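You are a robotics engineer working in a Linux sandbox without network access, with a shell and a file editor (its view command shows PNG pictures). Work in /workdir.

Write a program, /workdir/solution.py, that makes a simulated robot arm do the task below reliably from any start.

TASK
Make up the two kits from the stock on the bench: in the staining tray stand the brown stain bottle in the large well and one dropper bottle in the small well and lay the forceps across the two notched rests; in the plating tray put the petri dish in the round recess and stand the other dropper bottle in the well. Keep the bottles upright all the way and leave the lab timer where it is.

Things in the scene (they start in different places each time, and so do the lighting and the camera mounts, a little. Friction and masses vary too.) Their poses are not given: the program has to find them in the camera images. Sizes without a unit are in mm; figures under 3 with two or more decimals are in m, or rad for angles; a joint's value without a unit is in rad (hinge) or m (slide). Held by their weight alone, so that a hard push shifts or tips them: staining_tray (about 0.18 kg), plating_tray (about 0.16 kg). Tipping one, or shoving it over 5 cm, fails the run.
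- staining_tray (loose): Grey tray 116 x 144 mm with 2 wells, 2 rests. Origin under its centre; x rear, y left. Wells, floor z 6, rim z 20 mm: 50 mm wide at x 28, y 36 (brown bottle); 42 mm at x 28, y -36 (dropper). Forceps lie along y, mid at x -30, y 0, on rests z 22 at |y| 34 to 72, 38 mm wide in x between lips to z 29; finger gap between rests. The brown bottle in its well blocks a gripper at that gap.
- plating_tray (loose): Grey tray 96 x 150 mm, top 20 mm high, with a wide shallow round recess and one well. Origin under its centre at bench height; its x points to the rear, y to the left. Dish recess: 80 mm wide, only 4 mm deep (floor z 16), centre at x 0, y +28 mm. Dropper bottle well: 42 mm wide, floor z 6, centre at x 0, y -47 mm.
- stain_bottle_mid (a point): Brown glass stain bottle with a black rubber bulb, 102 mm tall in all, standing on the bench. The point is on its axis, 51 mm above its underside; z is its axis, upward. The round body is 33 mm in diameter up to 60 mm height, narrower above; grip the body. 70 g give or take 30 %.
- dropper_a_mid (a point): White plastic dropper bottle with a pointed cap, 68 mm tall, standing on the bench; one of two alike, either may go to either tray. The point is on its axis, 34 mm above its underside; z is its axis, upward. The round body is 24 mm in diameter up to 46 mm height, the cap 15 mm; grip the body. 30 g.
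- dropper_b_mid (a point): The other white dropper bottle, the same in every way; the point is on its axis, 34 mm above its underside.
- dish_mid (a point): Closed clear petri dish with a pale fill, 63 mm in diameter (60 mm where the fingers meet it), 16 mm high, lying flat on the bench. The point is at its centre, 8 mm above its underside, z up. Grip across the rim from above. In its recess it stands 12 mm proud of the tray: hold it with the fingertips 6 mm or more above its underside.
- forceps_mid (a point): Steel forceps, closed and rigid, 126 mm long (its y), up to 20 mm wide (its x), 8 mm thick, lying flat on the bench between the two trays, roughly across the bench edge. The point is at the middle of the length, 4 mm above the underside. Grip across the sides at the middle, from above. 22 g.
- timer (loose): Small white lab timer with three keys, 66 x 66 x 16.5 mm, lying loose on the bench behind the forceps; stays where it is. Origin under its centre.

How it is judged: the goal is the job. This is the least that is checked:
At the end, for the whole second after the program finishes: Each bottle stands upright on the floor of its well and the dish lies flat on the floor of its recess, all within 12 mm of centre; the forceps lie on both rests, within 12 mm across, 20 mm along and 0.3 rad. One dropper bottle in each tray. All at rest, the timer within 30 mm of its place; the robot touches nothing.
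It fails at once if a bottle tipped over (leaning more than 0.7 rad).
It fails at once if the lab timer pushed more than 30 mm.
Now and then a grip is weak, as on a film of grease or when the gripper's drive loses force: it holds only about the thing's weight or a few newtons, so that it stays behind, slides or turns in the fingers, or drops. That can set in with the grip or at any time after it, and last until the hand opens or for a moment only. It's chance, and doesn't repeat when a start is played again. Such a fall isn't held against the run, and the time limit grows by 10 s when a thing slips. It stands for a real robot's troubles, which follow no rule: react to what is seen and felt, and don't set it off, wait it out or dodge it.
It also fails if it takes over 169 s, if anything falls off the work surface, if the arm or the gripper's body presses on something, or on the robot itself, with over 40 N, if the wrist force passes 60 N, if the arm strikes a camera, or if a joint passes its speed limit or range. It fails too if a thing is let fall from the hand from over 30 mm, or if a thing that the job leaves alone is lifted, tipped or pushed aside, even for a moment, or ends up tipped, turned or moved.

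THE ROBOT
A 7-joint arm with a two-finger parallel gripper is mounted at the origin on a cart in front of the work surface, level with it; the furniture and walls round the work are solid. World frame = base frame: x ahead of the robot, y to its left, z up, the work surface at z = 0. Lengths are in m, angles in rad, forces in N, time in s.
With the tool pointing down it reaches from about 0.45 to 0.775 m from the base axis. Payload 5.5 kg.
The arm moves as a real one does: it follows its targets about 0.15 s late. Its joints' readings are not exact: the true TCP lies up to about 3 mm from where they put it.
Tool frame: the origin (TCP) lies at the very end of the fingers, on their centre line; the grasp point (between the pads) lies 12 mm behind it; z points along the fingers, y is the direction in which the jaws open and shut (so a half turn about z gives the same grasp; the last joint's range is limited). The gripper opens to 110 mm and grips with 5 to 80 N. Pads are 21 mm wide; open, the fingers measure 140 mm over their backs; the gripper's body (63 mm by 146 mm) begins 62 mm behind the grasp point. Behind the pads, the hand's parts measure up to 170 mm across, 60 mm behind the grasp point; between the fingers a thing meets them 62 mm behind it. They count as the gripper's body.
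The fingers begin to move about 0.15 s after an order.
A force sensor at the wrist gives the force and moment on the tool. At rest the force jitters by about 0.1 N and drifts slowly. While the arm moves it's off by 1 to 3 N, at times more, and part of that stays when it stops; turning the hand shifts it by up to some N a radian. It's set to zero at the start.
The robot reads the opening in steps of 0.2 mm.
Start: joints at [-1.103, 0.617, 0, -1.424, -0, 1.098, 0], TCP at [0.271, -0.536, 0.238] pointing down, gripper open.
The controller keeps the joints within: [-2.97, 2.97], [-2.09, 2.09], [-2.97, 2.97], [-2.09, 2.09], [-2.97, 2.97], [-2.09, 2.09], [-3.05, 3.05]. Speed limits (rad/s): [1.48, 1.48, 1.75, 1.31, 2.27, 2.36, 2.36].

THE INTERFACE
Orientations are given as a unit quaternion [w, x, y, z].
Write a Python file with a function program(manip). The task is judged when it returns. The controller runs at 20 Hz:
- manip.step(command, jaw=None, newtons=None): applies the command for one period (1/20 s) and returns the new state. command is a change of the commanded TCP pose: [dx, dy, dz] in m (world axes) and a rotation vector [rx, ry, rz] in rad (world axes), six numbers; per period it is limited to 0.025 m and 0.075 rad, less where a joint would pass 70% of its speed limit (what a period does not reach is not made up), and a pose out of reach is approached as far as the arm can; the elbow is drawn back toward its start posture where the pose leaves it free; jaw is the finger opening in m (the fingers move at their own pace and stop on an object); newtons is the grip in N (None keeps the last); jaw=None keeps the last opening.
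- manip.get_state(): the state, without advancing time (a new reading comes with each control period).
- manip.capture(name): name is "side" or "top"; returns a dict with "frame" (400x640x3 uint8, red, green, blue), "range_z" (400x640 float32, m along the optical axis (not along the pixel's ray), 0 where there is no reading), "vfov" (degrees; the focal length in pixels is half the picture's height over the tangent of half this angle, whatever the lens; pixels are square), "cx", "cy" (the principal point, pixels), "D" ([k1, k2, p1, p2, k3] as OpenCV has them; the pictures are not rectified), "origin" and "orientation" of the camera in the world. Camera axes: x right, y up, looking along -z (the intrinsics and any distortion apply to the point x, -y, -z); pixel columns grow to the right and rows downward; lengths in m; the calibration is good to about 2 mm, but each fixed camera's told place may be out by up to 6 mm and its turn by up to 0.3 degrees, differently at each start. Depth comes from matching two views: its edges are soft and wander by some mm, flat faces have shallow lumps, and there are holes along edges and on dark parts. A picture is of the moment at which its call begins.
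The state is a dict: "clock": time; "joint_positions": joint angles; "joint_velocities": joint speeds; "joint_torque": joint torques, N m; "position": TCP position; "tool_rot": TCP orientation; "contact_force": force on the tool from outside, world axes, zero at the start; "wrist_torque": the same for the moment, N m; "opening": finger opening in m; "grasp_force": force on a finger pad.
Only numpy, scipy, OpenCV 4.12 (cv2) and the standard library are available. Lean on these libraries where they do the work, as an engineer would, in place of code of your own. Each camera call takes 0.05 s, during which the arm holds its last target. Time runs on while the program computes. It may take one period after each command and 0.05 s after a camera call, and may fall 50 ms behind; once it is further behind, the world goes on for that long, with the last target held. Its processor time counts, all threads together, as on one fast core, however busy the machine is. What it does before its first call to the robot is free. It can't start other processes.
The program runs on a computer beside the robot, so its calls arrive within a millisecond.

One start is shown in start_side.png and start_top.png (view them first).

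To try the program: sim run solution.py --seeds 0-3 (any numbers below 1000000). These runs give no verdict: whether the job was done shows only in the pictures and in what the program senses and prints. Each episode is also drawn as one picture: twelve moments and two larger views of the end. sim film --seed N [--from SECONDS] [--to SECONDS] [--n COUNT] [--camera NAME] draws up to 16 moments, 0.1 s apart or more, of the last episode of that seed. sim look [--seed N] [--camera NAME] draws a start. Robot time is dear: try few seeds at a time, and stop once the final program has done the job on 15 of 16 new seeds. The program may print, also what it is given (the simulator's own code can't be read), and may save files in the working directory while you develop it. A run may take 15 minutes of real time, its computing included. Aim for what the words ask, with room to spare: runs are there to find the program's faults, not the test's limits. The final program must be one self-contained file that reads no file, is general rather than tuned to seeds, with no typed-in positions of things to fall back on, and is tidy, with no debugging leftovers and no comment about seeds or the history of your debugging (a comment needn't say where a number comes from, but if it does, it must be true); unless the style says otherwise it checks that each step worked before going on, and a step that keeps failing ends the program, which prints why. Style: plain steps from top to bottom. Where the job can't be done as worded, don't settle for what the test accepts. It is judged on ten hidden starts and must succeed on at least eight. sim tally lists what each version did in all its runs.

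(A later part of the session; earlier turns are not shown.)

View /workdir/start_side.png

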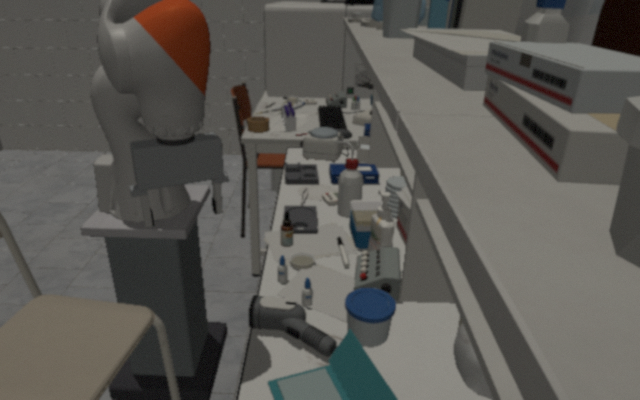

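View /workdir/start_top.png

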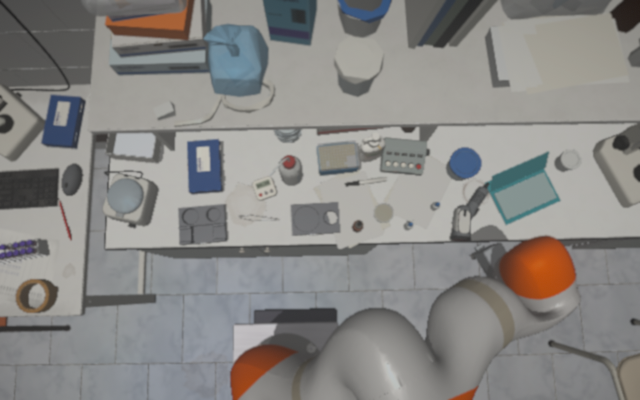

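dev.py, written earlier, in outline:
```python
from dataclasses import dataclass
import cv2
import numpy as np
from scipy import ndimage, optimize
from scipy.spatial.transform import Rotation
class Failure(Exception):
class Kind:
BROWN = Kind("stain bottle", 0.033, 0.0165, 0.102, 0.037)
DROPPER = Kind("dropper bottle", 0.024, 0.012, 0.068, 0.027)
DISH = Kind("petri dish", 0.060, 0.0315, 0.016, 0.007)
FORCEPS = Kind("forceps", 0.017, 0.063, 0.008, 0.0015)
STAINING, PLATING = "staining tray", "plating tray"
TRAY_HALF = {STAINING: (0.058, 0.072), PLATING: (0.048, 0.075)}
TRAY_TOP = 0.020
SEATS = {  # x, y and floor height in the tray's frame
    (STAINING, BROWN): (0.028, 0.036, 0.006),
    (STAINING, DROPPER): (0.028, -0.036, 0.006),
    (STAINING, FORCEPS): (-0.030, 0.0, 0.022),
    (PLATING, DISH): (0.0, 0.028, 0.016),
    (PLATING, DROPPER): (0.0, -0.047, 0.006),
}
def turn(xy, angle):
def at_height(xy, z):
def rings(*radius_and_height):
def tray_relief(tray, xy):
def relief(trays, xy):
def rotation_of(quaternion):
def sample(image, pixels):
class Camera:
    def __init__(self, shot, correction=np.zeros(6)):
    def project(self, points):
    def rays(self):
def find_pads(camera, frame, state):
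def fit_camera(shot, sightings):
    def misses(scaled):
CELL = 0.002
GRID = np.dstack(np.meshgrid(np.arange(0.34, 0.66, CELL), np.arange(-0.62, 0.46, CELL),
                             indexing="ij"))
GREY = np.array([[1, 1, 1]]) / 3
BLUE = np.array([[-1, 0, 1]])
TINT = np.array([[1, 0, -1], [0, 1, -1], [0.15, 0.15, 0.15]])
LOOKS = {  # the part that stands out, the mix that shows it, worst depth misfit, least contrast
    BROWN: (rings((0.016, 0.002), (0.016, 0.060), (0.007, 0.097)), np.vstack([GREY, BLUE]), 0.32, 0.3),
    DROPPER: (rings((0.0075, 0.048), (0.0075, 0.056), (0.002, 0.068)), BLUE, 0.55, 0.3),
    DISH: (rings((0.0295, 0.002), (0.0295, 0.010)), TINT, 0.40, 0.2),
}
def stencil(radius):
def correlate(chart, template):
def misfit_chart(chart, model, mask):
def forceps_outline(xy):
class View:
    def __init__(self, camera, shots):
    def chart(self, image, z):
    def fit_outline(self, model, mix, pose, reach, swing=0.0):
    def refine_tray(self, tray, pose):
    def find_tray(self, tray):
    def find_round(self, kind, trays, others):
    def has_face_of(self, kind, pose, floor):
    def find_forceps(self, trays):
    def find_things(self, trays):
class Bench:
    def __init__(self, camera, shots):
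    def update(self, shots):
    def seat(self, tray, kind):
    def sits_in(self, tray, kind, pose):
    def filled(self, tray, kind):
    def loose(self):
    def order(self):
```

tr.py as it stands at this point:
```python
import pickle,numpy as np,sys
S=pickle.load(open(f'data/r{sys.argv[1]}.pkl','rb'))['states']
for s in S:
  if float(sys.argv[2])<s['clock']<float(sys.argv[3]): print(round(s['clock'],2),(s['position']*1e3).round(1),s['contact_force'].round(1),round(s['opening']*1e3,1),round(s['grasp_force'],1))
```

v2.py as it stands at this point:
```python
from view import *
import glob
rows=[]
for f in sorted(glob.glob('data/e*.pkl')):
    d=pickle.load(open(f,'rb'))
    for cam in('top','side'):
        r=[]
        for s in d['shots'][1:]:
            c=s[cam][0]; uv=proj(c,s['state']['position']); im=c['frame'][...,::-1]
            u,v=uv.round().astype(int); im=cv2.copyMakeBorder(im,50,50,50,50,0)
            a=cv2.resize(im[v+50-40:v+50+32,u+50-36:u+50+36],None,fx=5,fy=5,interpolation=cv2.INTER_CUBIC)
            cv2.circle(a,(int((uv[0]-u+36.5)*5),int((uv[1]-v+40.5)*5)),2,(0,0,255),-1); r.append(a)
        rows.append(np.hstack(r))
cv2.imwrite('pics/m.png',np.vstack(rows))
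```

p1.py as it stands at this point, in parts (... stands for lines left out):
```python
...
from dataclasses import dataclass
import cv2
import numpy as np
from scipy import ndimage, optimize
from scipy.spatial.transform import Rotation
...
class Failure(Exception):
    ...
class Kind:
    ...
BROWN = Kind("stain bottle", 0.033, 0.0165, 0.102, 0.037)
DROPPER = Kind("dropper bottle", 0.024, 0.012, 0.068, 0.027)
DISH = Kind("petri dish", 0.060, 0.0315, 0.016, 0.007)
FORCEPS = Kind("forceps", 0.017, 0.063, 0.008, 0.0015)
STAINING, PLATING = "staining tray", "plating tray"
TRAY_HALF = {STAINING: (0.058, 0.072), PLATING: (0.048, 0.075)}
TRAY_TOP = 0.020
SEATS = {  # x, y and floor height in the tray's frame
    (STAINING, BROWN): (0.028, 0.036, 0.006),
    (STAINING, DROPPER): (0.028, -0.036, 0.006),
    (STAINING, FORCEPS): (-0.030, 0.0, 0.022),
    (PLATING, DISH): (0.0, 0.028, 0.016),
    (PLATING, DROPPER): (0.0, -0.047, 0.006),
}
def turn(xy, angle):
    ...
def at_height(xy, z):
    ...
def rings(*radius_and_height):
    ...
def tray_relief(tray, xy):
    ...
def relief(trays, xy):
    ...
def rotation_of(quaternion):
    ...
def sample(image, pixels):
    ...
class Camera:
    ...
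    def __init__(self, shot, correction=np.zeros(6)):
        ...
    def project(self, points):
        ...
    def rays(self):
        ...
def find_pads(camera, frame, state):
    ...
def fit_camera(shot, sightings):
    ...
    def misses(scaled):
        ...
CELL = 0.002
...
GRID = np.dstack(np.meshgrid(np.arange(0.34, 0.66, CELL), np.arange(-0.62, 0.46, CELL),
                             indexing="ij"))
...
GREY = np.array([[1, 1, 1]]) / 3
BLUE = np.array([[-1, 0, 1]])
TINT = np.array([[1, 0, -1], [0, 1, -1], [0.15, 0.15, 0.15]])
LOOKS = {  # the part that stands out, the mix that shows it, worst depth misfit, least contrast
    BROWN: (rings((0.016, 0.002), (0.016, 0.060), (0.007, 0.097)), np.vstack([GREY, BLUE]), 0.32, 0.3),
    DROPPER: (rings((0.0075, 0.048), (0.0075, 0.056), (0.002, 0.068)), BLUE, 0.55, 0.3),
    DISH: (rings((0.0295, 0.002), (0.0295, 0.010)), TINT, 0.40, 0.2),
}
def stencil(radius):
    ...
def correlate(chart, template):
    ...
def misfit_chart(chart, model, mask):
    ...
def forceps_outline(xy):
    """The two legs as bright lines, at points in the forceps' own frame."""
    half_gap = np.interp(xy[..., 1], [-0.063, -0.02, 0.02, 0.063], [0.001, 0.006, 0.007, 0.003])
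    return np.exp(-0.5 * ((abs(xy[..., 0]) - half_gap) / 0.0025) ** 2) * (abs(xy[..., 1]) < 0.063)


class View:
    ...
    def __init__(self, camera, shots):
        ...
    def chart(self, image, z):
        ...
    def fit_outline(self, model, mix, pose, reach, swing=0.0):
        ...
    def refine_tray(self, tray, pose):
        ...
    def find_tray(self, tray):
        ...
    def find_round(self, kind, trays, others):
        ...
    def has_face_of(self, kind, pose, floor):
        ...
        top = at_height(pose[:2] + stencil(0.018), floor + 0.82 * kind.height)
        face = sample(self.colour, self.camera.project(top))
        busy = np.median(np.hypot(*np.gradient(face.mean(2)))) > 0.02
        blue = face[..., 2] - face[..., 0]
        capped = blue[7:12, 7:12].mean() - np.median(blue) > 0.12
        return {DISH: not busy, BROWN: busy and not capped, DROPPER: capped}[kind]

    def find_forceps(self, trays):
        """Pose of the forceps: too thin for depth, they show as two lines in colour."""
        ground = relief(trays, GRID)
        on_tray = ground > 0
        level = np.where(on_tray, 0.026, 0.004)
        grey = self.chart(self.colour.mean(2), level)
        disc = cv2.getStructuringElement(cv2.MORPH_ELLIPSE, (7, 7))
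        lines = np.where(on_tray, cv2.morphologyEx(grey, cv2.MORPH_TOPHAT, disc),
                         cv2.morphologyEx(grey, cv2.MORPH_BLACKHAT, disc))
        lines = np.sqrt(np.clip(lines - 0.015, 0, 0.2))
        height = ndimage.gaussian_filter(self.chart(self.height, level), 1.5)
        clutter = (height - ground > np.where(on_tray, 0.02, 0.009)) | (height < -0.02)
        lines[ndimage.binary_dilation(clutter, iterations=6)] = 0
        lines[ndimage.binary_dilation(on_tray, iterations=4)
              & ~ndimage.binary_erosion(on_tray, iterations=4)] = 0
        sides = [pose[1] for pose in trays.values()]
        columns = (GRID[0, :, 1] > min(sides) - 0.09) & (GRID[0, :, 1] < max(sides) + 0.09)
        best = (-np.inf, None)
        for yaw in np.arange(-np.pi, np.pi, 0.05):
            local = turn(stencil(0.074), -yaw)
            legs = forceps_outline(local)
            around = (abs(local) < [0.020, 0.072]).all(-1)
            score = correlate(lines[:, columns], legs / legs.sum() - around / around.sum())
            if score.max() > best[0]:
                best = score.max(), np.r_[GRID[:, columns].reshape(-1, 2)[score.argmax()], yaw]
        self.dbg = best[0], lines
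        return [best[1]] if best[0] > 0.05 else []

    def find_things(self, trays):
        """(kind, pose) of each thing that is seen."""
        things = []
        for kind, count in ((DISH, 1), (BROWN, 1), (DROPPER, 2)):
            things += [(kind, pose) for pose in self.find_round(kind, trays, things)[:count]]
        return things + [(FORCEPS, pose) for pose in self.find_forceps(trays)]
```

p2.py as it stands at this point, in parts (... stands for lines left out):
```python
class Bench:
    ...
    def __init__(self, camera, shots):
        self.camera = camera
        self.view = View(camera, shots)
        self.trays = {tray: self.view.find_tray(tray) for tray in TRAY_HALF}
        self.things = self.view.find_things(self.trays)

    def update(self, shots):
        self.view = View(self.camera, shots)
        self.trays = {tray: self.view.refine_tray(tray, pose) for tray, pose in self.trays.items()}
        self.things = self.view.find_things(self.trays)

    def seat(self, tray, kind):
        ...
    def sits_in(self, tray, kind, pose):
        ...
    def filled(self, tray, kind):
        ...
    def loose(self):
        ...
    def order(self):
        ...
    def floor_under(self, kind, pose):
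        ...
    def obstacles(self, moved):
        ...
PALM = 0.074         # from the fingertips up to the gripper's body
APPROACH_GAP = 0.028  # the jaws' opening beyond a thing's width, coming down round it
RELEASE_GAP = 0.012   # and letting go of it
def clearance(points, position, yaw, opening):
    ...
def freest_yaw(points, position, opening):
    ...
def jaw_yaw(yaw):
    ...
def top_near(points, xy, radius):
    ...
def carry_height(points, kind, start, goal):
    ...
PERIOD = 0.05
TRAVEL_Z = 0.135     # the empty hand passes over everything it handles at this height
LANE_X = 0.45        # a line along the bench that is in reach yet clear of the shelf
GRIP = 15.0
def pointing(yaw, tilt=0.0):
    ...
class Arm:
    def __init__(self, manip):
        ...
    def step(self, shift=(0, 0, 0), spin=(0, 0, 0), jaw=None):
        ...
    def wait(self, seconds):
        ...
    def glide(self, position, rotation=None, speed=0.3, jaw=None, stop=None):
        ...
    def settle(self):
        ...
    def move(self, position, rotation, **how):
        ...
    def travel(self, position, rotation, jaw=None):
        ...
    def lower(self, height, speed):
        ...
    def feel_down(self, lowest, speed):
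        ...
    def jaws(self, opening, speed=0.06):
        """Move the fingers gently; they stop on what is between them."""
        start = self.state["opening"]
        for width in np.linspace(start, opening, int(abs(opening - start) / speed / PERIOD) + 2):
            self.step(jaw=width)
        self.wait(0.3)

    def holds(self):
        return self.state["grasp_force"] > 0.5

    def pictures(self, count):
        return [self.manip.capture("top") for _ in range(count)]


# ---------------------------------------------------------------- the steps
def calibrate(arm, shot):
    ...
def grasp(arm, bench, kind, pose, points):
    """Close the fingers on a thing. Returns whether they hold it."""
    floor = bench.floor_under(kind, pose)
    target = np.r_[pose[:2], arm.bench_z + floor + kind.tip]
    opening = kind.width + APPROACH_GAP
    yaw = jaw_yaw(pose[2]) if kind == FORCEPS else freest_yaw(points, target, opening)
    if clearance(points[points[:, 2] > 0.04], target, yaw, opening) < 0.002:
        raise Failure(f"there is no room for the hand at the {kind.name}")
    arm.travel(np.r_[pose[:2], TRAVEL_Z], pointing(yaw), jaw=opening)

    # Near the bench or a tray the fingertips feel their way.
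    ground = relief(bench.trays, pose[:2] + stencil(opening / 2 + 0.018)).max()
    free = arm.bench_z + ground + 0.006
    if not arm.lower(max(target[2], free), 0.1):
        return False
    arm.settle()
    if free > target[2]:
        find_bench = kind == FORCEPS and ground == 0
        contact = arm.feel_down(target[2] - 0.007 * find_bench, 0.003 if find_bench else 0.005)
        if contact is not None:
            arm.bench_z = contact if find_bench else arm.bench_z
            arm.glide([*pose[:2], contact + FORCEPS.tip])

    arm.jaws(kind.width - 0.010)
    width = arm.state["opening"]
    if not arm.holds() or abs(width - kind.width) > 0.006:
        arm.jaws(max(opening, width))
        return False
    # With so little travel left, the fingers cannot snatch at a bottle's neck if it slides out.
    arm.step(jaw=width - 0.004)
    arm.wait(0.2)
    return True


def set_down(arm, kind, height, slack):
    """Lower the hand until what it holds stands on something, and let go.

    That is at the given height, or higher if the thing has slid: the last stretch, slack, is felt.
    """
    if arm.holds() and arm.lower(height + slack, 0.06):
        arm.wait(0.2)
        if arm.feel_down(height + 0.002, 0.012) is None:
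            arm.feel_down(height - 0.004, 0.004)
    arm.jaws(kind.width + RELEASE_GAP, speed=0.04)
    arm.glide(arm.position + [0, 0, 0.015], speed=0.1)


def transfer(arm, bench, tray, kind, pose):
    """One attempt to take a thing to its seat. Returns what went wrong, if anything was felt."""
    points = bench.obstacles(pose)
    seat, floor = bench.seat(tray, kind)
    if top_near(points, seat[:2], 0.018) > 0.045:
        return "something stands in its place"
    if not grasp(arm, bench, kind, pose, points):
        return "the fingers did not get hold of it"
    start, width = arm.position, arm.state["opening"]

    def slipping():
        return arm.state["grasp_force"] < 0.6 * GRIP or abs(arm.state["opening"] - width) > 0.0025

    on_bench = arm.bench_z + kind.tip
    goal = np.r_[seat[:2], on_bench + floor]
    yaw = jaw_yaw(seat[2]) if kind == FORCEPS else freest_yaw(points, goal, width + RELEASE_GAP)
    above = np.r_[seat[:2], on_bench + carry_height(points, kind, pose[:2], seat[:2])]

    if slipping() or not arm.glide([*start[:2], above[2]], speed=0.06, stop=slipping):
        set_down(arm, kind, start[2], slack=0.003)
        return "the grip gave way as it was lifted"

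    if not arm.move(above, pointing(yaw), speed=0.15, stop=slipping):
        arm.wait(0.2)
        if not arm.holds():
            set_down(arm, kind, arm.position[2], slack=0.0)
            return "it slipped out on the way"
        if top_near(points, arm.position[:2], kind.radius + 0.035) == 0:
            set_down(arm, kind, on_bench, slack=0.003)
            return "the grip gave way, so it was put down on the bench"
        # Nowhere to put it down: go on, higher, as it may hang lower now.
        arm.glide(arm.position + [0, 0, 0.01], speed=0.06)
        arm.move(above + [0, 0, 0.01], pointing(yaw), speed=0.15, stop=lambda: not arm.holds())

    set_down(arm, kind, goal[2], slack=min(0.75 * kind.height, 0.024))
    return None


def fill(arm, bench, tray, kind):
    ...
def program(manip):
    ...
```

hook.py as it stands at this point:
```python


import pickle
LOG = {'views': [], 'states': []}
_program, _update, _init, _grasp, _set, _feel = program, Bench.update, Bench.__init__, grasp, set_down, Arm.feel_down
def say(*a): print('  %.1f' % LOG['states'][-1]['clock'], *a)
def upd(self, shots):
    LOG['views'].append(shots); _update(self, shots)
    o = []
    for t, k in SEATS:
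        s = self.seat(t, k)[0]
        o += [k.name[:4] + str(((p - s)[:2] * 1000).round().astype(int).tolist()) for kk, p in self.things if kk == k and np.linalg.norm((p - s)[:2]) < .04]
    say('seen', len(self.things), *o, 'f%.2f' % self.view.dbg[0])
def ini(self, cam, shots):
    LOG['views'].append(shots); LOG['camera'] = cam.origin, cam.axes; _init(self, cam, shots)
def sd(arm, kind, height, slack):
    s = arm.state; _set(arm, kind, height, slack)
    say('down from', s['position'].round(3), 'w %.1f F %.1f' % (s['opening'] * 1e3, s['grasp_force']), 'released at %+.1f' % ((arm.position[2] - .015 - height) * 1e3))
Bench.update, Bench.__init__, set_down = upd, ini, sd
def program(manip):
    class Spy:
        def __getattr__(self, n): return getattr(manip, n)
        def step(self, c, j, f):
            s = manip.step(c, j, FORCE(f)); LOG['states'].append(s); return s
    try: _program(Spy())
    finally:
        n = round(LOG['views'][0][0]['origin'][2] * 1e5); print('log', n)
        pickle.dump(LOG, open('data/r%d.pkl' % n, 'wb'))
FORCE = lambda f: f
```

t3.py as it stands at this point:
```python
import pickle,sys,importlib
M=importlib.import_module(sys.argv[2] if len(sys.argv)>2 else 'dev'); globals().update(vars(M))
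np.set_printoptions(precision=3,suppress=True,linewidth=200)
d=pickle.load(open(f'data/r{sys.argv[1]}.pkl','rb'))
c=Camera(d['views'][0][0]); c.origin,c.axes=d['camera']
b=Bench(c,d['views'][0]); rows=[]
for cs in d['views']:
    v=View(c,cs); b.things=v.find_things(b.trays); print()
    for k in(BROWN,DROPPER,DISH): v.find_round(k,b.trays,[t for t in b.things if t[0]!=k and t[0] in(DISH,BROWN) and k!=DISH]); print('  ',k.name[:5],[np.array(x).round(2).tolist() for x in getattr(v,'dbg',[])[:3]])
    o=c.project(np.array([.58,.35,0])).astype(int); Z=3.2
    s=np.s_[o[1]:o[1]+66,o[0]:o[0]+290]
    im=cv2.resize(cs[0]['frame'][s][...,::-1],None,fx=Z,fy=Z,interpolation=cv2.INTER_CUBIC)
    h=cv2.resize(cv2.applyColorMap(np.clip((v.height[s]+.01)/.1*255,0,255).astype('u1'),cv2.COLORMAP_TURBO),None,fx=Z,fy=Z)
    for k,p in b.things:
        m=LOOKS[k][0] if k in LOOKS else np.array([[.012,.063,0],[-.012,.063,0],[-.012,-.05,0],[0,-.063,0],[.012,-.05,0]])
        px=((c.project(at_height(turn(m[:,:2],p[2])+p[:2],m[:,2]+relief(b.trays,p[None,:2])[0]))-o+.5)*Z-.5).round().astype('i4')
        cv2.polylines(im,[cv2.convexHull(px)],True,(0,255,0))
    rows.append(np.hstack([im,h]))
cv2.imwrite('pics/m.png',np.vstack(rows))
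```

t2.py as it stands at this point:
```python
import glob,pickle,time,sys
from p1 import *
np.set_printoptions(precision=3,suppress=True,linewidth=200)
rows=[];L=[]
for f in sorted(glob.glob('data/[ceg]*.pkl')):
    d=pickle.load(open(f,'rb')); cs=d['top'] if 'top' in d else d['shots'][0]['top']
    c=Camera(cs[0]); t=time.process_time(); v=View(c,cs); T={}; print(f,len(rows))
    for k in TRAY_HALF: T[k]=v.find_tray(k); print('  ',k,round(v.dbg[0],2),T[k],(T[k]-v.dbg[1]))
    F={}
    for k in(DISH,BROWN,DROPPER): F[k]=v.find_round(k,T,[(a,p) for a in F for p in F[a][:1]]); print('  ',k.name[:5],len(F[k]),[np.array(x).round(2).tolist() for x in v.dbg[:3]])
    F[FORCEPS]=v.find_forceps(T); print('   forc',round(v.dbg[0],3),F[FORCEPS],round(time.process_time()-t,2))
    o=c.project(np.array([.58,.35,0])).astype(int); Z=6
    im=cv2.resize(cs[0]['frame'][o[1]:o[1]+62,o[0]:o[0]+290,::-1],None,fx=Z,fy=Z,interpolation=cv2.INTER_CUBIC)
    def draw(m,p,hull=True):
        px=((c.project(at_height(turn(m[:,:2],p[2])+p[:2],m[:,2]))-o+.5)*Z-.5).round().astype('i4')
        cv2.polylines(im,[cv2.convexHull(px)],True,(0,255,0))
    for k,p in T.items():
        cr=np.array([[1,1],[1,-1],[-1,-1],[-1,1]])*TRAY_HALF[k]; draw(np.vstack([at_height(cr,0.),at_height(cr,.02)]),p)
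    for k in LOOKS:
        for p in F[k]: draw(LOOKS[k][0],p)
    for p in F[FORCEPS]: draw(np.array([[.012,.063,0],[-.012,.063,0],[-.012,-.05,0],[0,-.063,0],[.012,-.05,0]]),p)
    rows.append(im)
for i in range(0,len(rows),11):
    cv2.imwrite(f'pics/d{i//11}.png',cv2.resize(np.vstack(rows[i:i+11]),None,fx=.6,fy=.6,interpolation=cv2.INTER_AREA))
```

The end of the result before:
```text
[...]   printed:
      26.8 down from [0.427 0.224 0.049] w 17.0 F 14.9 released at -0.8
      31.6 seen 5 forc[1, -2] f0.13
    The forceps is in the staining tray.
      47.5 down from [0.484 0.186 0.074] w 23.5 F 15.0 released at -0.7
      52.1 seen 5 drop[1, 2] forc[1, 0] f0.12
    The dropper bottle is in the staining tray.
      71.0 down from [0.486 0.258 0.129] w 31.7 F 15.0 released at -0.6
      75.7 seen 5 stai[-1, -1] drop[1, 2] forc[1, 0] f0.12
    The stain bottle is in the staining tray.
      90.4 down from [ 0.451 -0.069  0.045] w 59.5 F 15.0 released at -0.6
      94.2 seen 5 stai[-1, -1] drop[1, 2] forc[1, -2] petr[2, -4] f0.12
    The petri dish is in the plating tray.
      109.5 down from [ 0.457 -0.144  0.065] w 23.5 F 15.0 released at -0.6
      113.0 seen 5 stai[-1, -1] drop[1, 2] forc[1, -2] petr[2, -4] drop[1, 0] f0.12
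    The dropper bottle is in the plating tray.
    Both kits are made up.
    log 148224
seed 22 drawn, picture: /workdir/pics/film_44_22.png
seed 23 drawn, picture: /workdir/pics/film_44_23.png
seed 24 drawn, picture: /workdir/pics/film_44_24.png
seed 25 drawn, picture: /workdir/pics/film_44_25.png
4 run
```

```bash
cd /workdir; cat > t4.py <<'E'
import pickle,glob
from dev import *
rows=[]
for f in sorted(glob.glob('data/r*.pkl')):
    try: d=pickle.load(open(f,'rb'))
    except Exception: continue
    c=Camera(d['views'][0][0]); c.origin,c.axes=d['camera']
    b=Bench(c,d['views'][0]); r=[]
    p=b.trays[STAINING]; x,y=np.meshgrid(np.arange(.02,-.07,-.0004),np.arange(.085,-.085,-.0004),indexing='ij')
    W=turn(np.dstack([x,y]),p[2])+p[:2]; px=c.project(at_height(W,.026))
    for cs in d['views'][:2]:
        v=View(c,cs); fp=v.find_forceps(b.trays)
        im=np.exp(sample(v.colour,px))[...,::-1]; im=np.clip(im/np.median(im)*110,0,255).astype('u1').copy()
        L=sample(v.dbg[1].astype('f4'),((W-GRID[0,0])/CELL)[...,::-1]); L=cv2.cvtColor(np.clip(L*500,0,255).astype('u1'),cv2.COLOR_GRAY2BGR)
        for a in(im,L): a[125,:8]=a[125,-8:]=(0,0,255)
        if fp: cv2.putText(L,'%.2f '%v.dbg[0]+str((turn(fp[0][:2]-p[:2],-p[2])*1e3+[30,0]).round()),(5,15),0,.5,(0,255,0))
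        r+=[im,L]
    rows.append(np.hstack(r))
cv2.imwrite('pics/m.png',np.vstack(rows))
E
python3 t4.py; python3 tr.py 149531 106.3 109.5
```

View /workdir/pics/m.png

```text
106.34 [ 481.1 -473.1   23.4] [-0.1 -0.   0.6] 23.9 0.7
106.39 [ 481.1 -473.1   23.3] [-0.  -0.2  0.5] 23.9 0.7
106.44 [ 481.1 -473.1   23.2] [-0.1 -0.3  0.7] 23.9 0.7
106.49 [ 481.1 -473.1   23.2] [-0.1 -0.1  0.5] 23.9 0.7
106.54 [ 481.1 -473.1   23.2] [-0.1 -0.1  0.6] 23.9 0.7
106.59 [ 481.1 -473.1   23.2] [-0.2 -0.   0.8] 23.9 1.2
106.64 [ 481.1 -473.1   23.2] [ 0.  -0.3  0.5] 25.0 0.0
106.69 [ 481.1 -473.1   23.2] [-0.1 -0.2  0.6] 26.5 0.0
106.74 [ 481.1 -473.1   23.2] [-0.  -0.3  0.4] 28.1 0.0
106.79 [ 481.1 -473.1   23.2] [-0.  -0.1  0.5] 29.9 0.0
106.84 [ 481.1 -473.1   23.2] [-0.  -0.2  0.4] 31.7 0.0
106.89 [ 481.1 -473.1   23.2] [-0.1 -0.1  0.4] 33.3 0.0
106.94 [ 481.1 -473.1   23.2] [ 0.  -0.3  0.5] 35.0 0.0
106.99 [ 481.1 -473.1   23.2] [ 0.  -0.3  0.6] 35.8 0.0
107.04 [ 481.1 -473.1   23.2] [-0.1 -0.2  0.6] 35.9 0.0
107.09 [ 481.1 -473.1   23.2] [-0.1 -0.3  0.7] 35.9 0.0
107.14 [ 481.1 -473.1   23.2] [ 0.1 -0.3  0.5] 35.9 0.0
107.19 [ 481.1 -473.1   23.2] [-0.  -0.2  0.4] 35.9 0.0
107.24 [ 481.1 -473.1   23.3] [ 0.2 -0.1  0.3] 35.9 0.0
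107.29 [ 481.1 -473.1   23.6] [ 0.1 -0.1  0.1] 35.9 0.0
107.34 [ 481.1 -473.1   24.4] [ 0.4 -0.2 -0. ] 35.9 0.0
107.39 [ 481.1 -473.1   25.9] [ 0.3 -0.3 -0.4] 35.9 0.0
107.44 [ 481.  -473.1   27.8] [-0.  -0.3 -0.3] 35.9 0.0
107.49 [ 481.1 -473.1   30.1] [ 0.1 -0.1 -0.2] 35.9 0.0
107.54 [ 481.1 -473.1   32.5] [0.1 0.3 1.3] 35.9 0.0
107.59 [ 481.1 -473.1   34.6] [ 0.2 -0.3  1.5] 35.9 0.0
107.64 [ 481.1 -473.2   36.1] [-0.  -0.4  1.3] 35.9 0.0
107.69 [ 481.2 -473.2   37.1] [-0.2 -0.5  0.5] 35.9 0.0
107.74 [ 481.1 -473.1   37.7] [-0.1 -0.3  0.4] 35.9 0.0
107.79 [ 481.1 -473.1   38.1] [-0.1 -0.3  0.1] 35.9 0.0
107.84 [ 481.1 -473.1   39. ] [ 0.1 -0.2 -0.5] 35.9 0.0
107.89 [ 481.  -473.    40.6] [-0.  -0.9 -0.7] 35.9 0.0
107.94 [ 481.  -473.    43.6] [-0.1 -0.6 -1.6] 35.9 0.0
107.99 [ 481. -473.   48.] [-0.2 -0.3 -2.1] 35.9 0.0
108.04 [ 481.  -473.    54.2] [ 0.2  0.  -1.4] 35.9 0.0
108.09 [ 481.  -473.    61.6] [-0.3 -1.1 -1. ] 35.9 0.0
108.14 [ 481.1 -473.1   70.1] [ 0.4 -1.1 -1.4] 35.9 0.0
108.19 [ 481.1 -473.1   79.2] [ 0.2 -0.7 -0.6] 35.9 0.0
108.24 [ 481.2 -473.2   88.5] [ 0.1 -0.4 -1.3] 35.9 0.0
108.29 [ 481.2 -473.2   97.8] [-0.1 -0.5  0.6] 35.9 0.0
108.34 [ 481.3 -473.2  106.8] [1.  1.  1.8] 35.9 0.0
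108.39 [ 481.3 -473.3  114.8] [-0.   0.4  1.9] 35.9 0.0
108.44 [ 481.3 -473.3  121.6] [0.8 0.2 1.2] 35.9 0.0
108.49 [ 481.3 -473.3  126.7] [ 0.6 -0.5  1.6] 35.9 0.0
108.54 [ 481.3 -473.3  130.3] [ 0.4 -0.7  1.3] 35.9 0.0
108.59 [ 481.2 -473.2  132.5] [0.1 0.5 1. ] 35.9 0.0
108.64 [ 481.2 -473.2  133.8] [ 0.5 -0.2  0.8] 35.9 0.0
108.69 [ 480.9 -473.2  134.5] [ 0.8 -0.2  0.2] 35.9 0.0
108.74 [ 480.  -473.4  135.2] [ 0.8 -0.1 -0. ] 35.9 0.0
108.79 [ 477.9 -473.9  136.3] [ 1.8 -0.2 -0.8] 35.9 0.0
108.84 [ 474.1 -475.   138.2] [ 2.4  0.5 -1.6] 35.9 0.0
108.89 [ 468.4 -476.7  141. ] [ 1.8  0.4 -0.1] 35.9 0.0
108.94 [ 460.6 -479.1  144.9] [ 1.5 -0.  -0.1] 35.9 0.0
108.99 [ 451.  -482.1  149.6] [2.6 2.  1. ] 35.9 0.0
109.04 [ 440.2 -485.4  154.9] [ 0.8 -0.9 -0.4] 35.9 0.0
109.09 [ 428.6 -489.   160.5] [ 1.5 -0.9  0.5] 35.9 0.0
109.14 [ 416.7 -492.6  166.4] [ 1.6 -0.   0.3] 35.9 0.0
109.19 [ 404.4 -496.3  172.4] [ 1.3 -0.6  1. ] 35.9 0.0
109.24 [ 392.1 -500.   178.4] [-0.1 -0.1  0.7] 35.9 0.0
109.29 [ 379.8 -503.6  184.4] [-0.2 -0.1  0.8] 35.9 0.0
109.34 [ 367.5 -507.3  190.4] [ 0.1 -0.   0.7] 35.9 0.0
109.39 [ 355.1 -511.   196.4] [-0.3 -0.3  0.8] 35.9 0.0
109.44 [ 342.7 -514.7  202.4] [-0.4  0.6  0.7] 35.9 0.0
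109.49 [ 330.4 -518.3  208.4] [ 0.2 -0.1  1.2] 35.9 0.0
```

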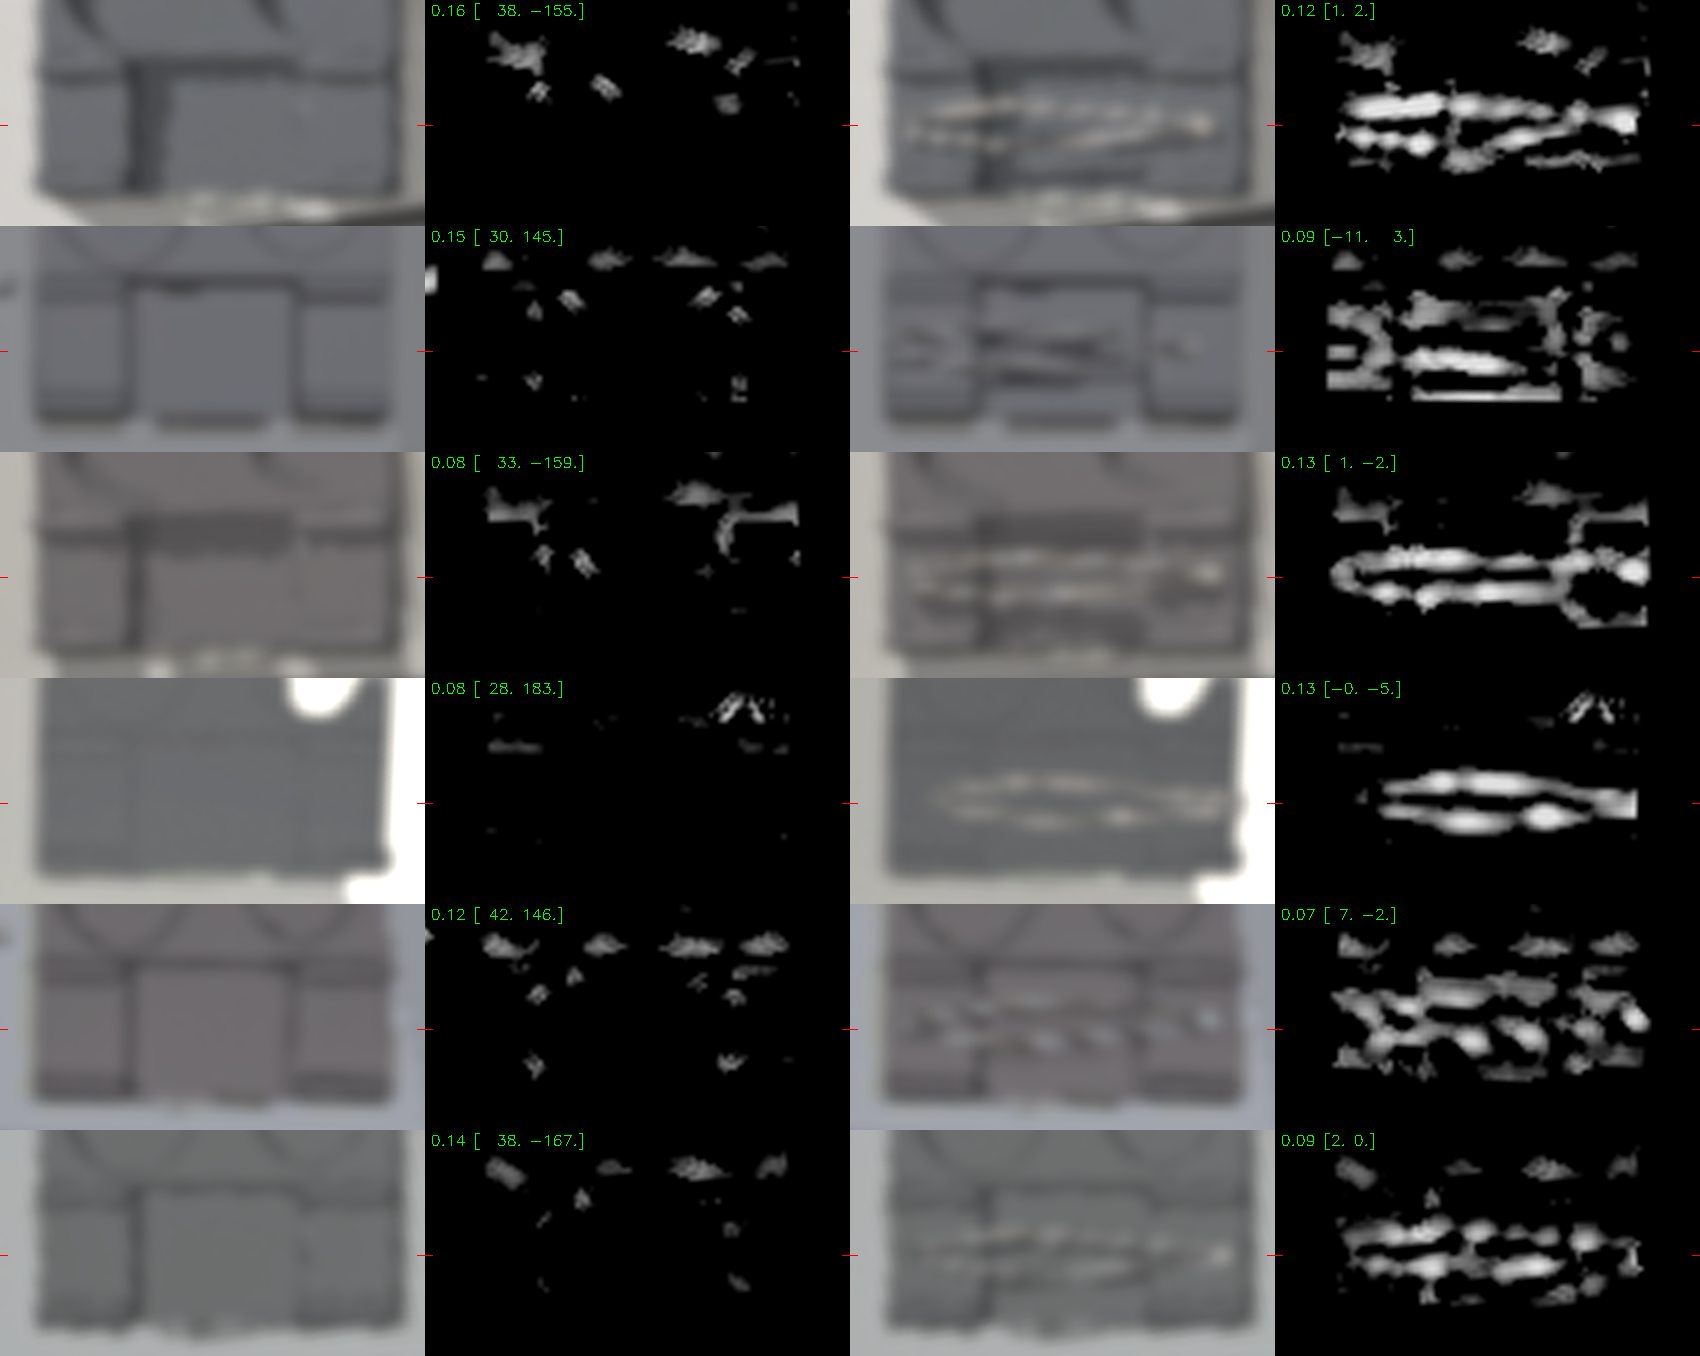

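```bash
cd /workdir; cat > t5.py <<'E'
import pickle,glob
from dev import *
rows=[]
for f in sorted(glob.glob('data/r*.pkl')):
    try: d=pickle.load(open(f,'rb'))
    except Exception: continue
    c=Camera(d['views'][0][0]); c.origin,c.axes=d['camera']
    b=Bench(c,d['views'][0]); r=[]
    p=b.trays[STAINING]; x,y=np.meshgrid(np.arange(.02,-.07,-.0006),np.arange(.085,-.085,-.0006),indexing='ij')
    W=turn(np.dstack([x,y]),p[2])+p[:2]; px=c.project(at_height(W,.026))
    for cs in (d['views'][1],d['views'][-1]):
        v=View(c,cs); D=sample(v.colour-b.view.colour,px); H=sample(v.height-b.view.height,px)
        for a in (128+D.mean(2)*500,128+(D[...,0]-D[...,2])*1200,60+H*12000):
            a=cv2.cvtColor(np.clip(a,0,255).astype('u1'),cv2.COLOR_GRAY2BGR); a[83,:8]=a[83,-8:]=(0,0,255); r.append(a)
    rows.append(np.hstack(r))
cv2.imwrite('pics/m.png',np.vstack(rows))
E
python3 t5.py
```

View /workdir/pics/m.png

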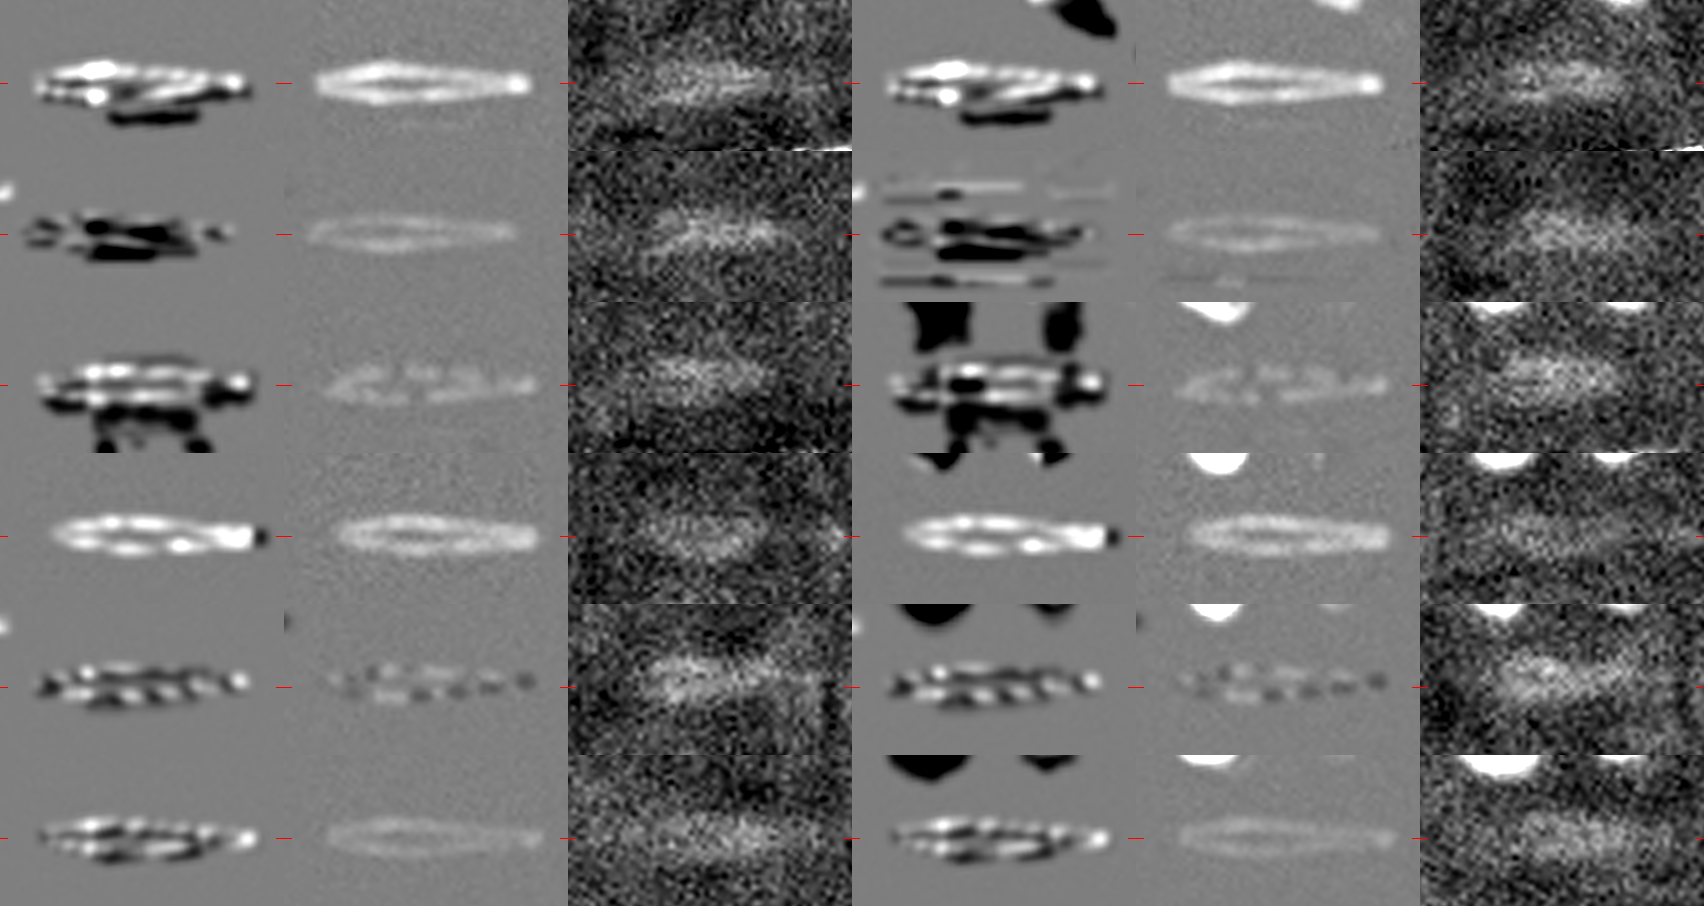

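```bash
cd /workdir; python3 - <<'E'
s=open('p1.py').read()
a=s.index("    def find_forceps"); b=s.index("        sides = [pose")
s=s[:a]+'''    def find_forceps(self, trays, first_view):
        """Pose of the forceps: too thin for depth, they show as two lines in colour.

        On the bench the lines are dark. On a tray steel can look lighter or darker than the
        grey, so there it is told by the change from the first view, which had the tray empty.
        """
        ground = relief(trays, GRID)
        on_tray = ndimage.binary_dilation(ground > 0, iterations=4)
        level = np.where(on_tray, 0.026, 0.004)
        disc = cv2.getStructuringElement(cv2.MORPH_ELLIPSE, (7, 7))
        dark = cv2.morphologyEx(self.chart(self.colour.mean(2), level), cv2.MORPH_BLACKHAT, disc)
        change = self.chart(self.colour - first_view.colour, level)
        lighter = change.mean(2) * ndimage.binary_erosion(on_tray, iterations=7)
        changed = 3 * np.linalg.norm(change @ TINT[:2].T, axis=-1) + np.maximum(lighter, -0.3 * lighter)
        lines = np.sqrt(np.clip(np.where(on_tray, changed - 0.03, dark - 0.015), 0, 0.2))
        height = ndimage.gaussian_filter(self.chart(self.height, level), 1.5)
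        clutter = np.where(on_tray, height > 0.04, (height > 0.009) | (height < -0.02))
        lines[ndimage.binary_dilation(clutter, iterations=6)] = 0
'''+s[b:]
s=s.replace("def find_things(self, trays)","def find_things(self, trays, first_view)").replace("self.find_forceps(trays)","self.find_forceps(trays, first_view)")
s=s.replace("[-0.063, -0.02, 0.02, 0.063], [0.001, 0.006, 0.007, 0.003]","[-0.063, -0.04, 0.018, 0.063], [0.001, 0.003, 0.0078, 0.002]")
open('p1.py','w').write(s)
s=open('p2.py').read()
s=s.replace("        self.view = View(camera, shots)","        self.view = self.first_view = View(camera, shots)").replace("find_things(self.trays)","find_things(self.trays, self.first_view)")
s=s.replace('''    start, width = arm.position, arm.state["opening"]
''','''    start = arm.position
''').replace(''' or abs(arm.state["opening"] - width) > 0.0025''','').replace("goal, width + RELEASE_GAP","goal, kind.width + RELEASE_GAP")
s=s.replace("arm.step(jaw=width - 0.004)","arm.step(jaw=0.0 if kind == FORCEPS else width - 0.004)")
s=s.replace("    if not arm.holds() or abs(width","    if not arm.holds() or abs(width").replace('["grasp_force"] > 0.5','["grasp_force"] > 0.2')
s=s.replace("    if arm.holds() and arm.lower","    if arm.holds(kind) and arm.lower").replace("arm.holds()","arm.holds(kind)")
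s=s.replace('''    def holds(self):
        return self.state["grasp_force"] > 0.2
''','''    def holds(self, kind):
        return self.state["grasp_force"] > 0.1 and abs(self.state["opening"] - kind.width) < 0.006
''').replace("if not arm.holds(kind) or abs(width - kind.width) > 0.006:","if not arm.holds(kind):")
s=s.replace('''["grasp_force"] < 0.6 * GRIP''','''["grasp_force"] < 0.6 * GRIP or not arm.holds(kind)''')
open('p2.py','w').write(s)
s=open('hook.py').read()
s=s.replace("LOG['views'].append(shots); _update","LOG['views'].append([dict(s,range_z=s['range_z'].astype('f2')) for s in shots[:3]]); _update")
open('hook.py','w').write(s)
E
sed -i 's/v.find_forceps(b.trays)/v.find_forceps(b.trays,b.first_view)/; s/for cs in d\[.views.\]\[:2\]/for cs in (d["views"][1],d["views"][-1])/' t4.py; sed -i 's/find_things(b.trays)/find_things(b.trays,b.first_view)/' t3.py; sed -i 's/find_forceps(T)/find_forceps(T,v)/' t2.py
cat p1.py p2.py hook.py > dev.py; python3 t4.py; python3 t2.py | grep forc | cut -c1-60 | paste - - 
```

View /workdir/pics/m.png

```text
   forc 0.144 [array([0.448, 0.07 , 0.208])] 0.79	   forc 0.143 [array([ 0.458,  0.074, -0.142])] 0.8
   forc 0.138 [array([0.468, 0.074, 0.258])] 0.75	   forc 0.111 [array([ 0.446,  0.088, -0.242])] 0.77
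   forc 0.082 [array([ 0.454,  0.068, -0.242])] 0.75	   forc 0.14 [array([0.462, 0.072, 0.058])] 0.77
   forc 0.145 [array([0.47 , 0.082, 0.158])] 0.76	   forc 0.165 [array([ 0.436,  0.086, -0.192])] 0.75
   forc 0.082 [array([ 0.454,  0.068, -0.242])] 0.81	   forc 0.108 [array([0.478, 0.096, 0.058])] 0.77
   forc 0.126 [array([ 0.452,  0.1  , -0.142])] 0.74	   forc 0.134 [array([ 0.444,  0.064, -0.142])] 0.72
   forc 0.157 [array([0.46 , 0.078, 0.108])] 0.76	   forc 0.127 [array([ 0.462,  0.088, -0.142])] 0.76
   forc 0.147 [array([0.478, 0.092, 0.108])] 0.75	   forc 0.122 [array([ 0.436,  0.088, -0.292])] 0.77
   forc 0.122 [array([0.466, 0.072, 0.208])] 0.75	   forc 0.141 [array([ 0.472,  0.086, -0.142])] 0.75
   forc 0.164 [array([0.468, 0.082, 0.008])] 0.73	   forc 0.151 [array([0.478, 0.07 , 0.158])] 0.74
   forc 0.138 [array([ 0.448,  0.074, -0.242])] 0.73	   forc 0.161 [array([ 0.456,  0.06 , -0.242])] 0.69
   forc 0.118 [array([ 0.472,  0.1  , -0.242])] 0.7	   forc 0.153 [array([ 0.464,  0.094, -0.092])] 0.69
   forc 0.126 [array([ 0.468,  0.082, -0.242])] 0.71	   forc 0.14 [array([ 0.468,  0.076, -0.092])] 0.71
   forc 0.139 [array([0.446, 0.074, 0.158])] 0.72	   forc 0.124 [array([ 0.456,  0.064, -0.242])] 0.72
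   forc 0.169 [array([0.466, 0.07 , 0.108])] 0.72	   forc 0.127 [array([ 0.442,  0.09 , -0.092])] 0.71
   forc 0.158 [array([0.448, 0.084, 0.058])] 0.7	   forc 0.124 [array([ 0.446,  0.094, -0.292])] 0.72
```

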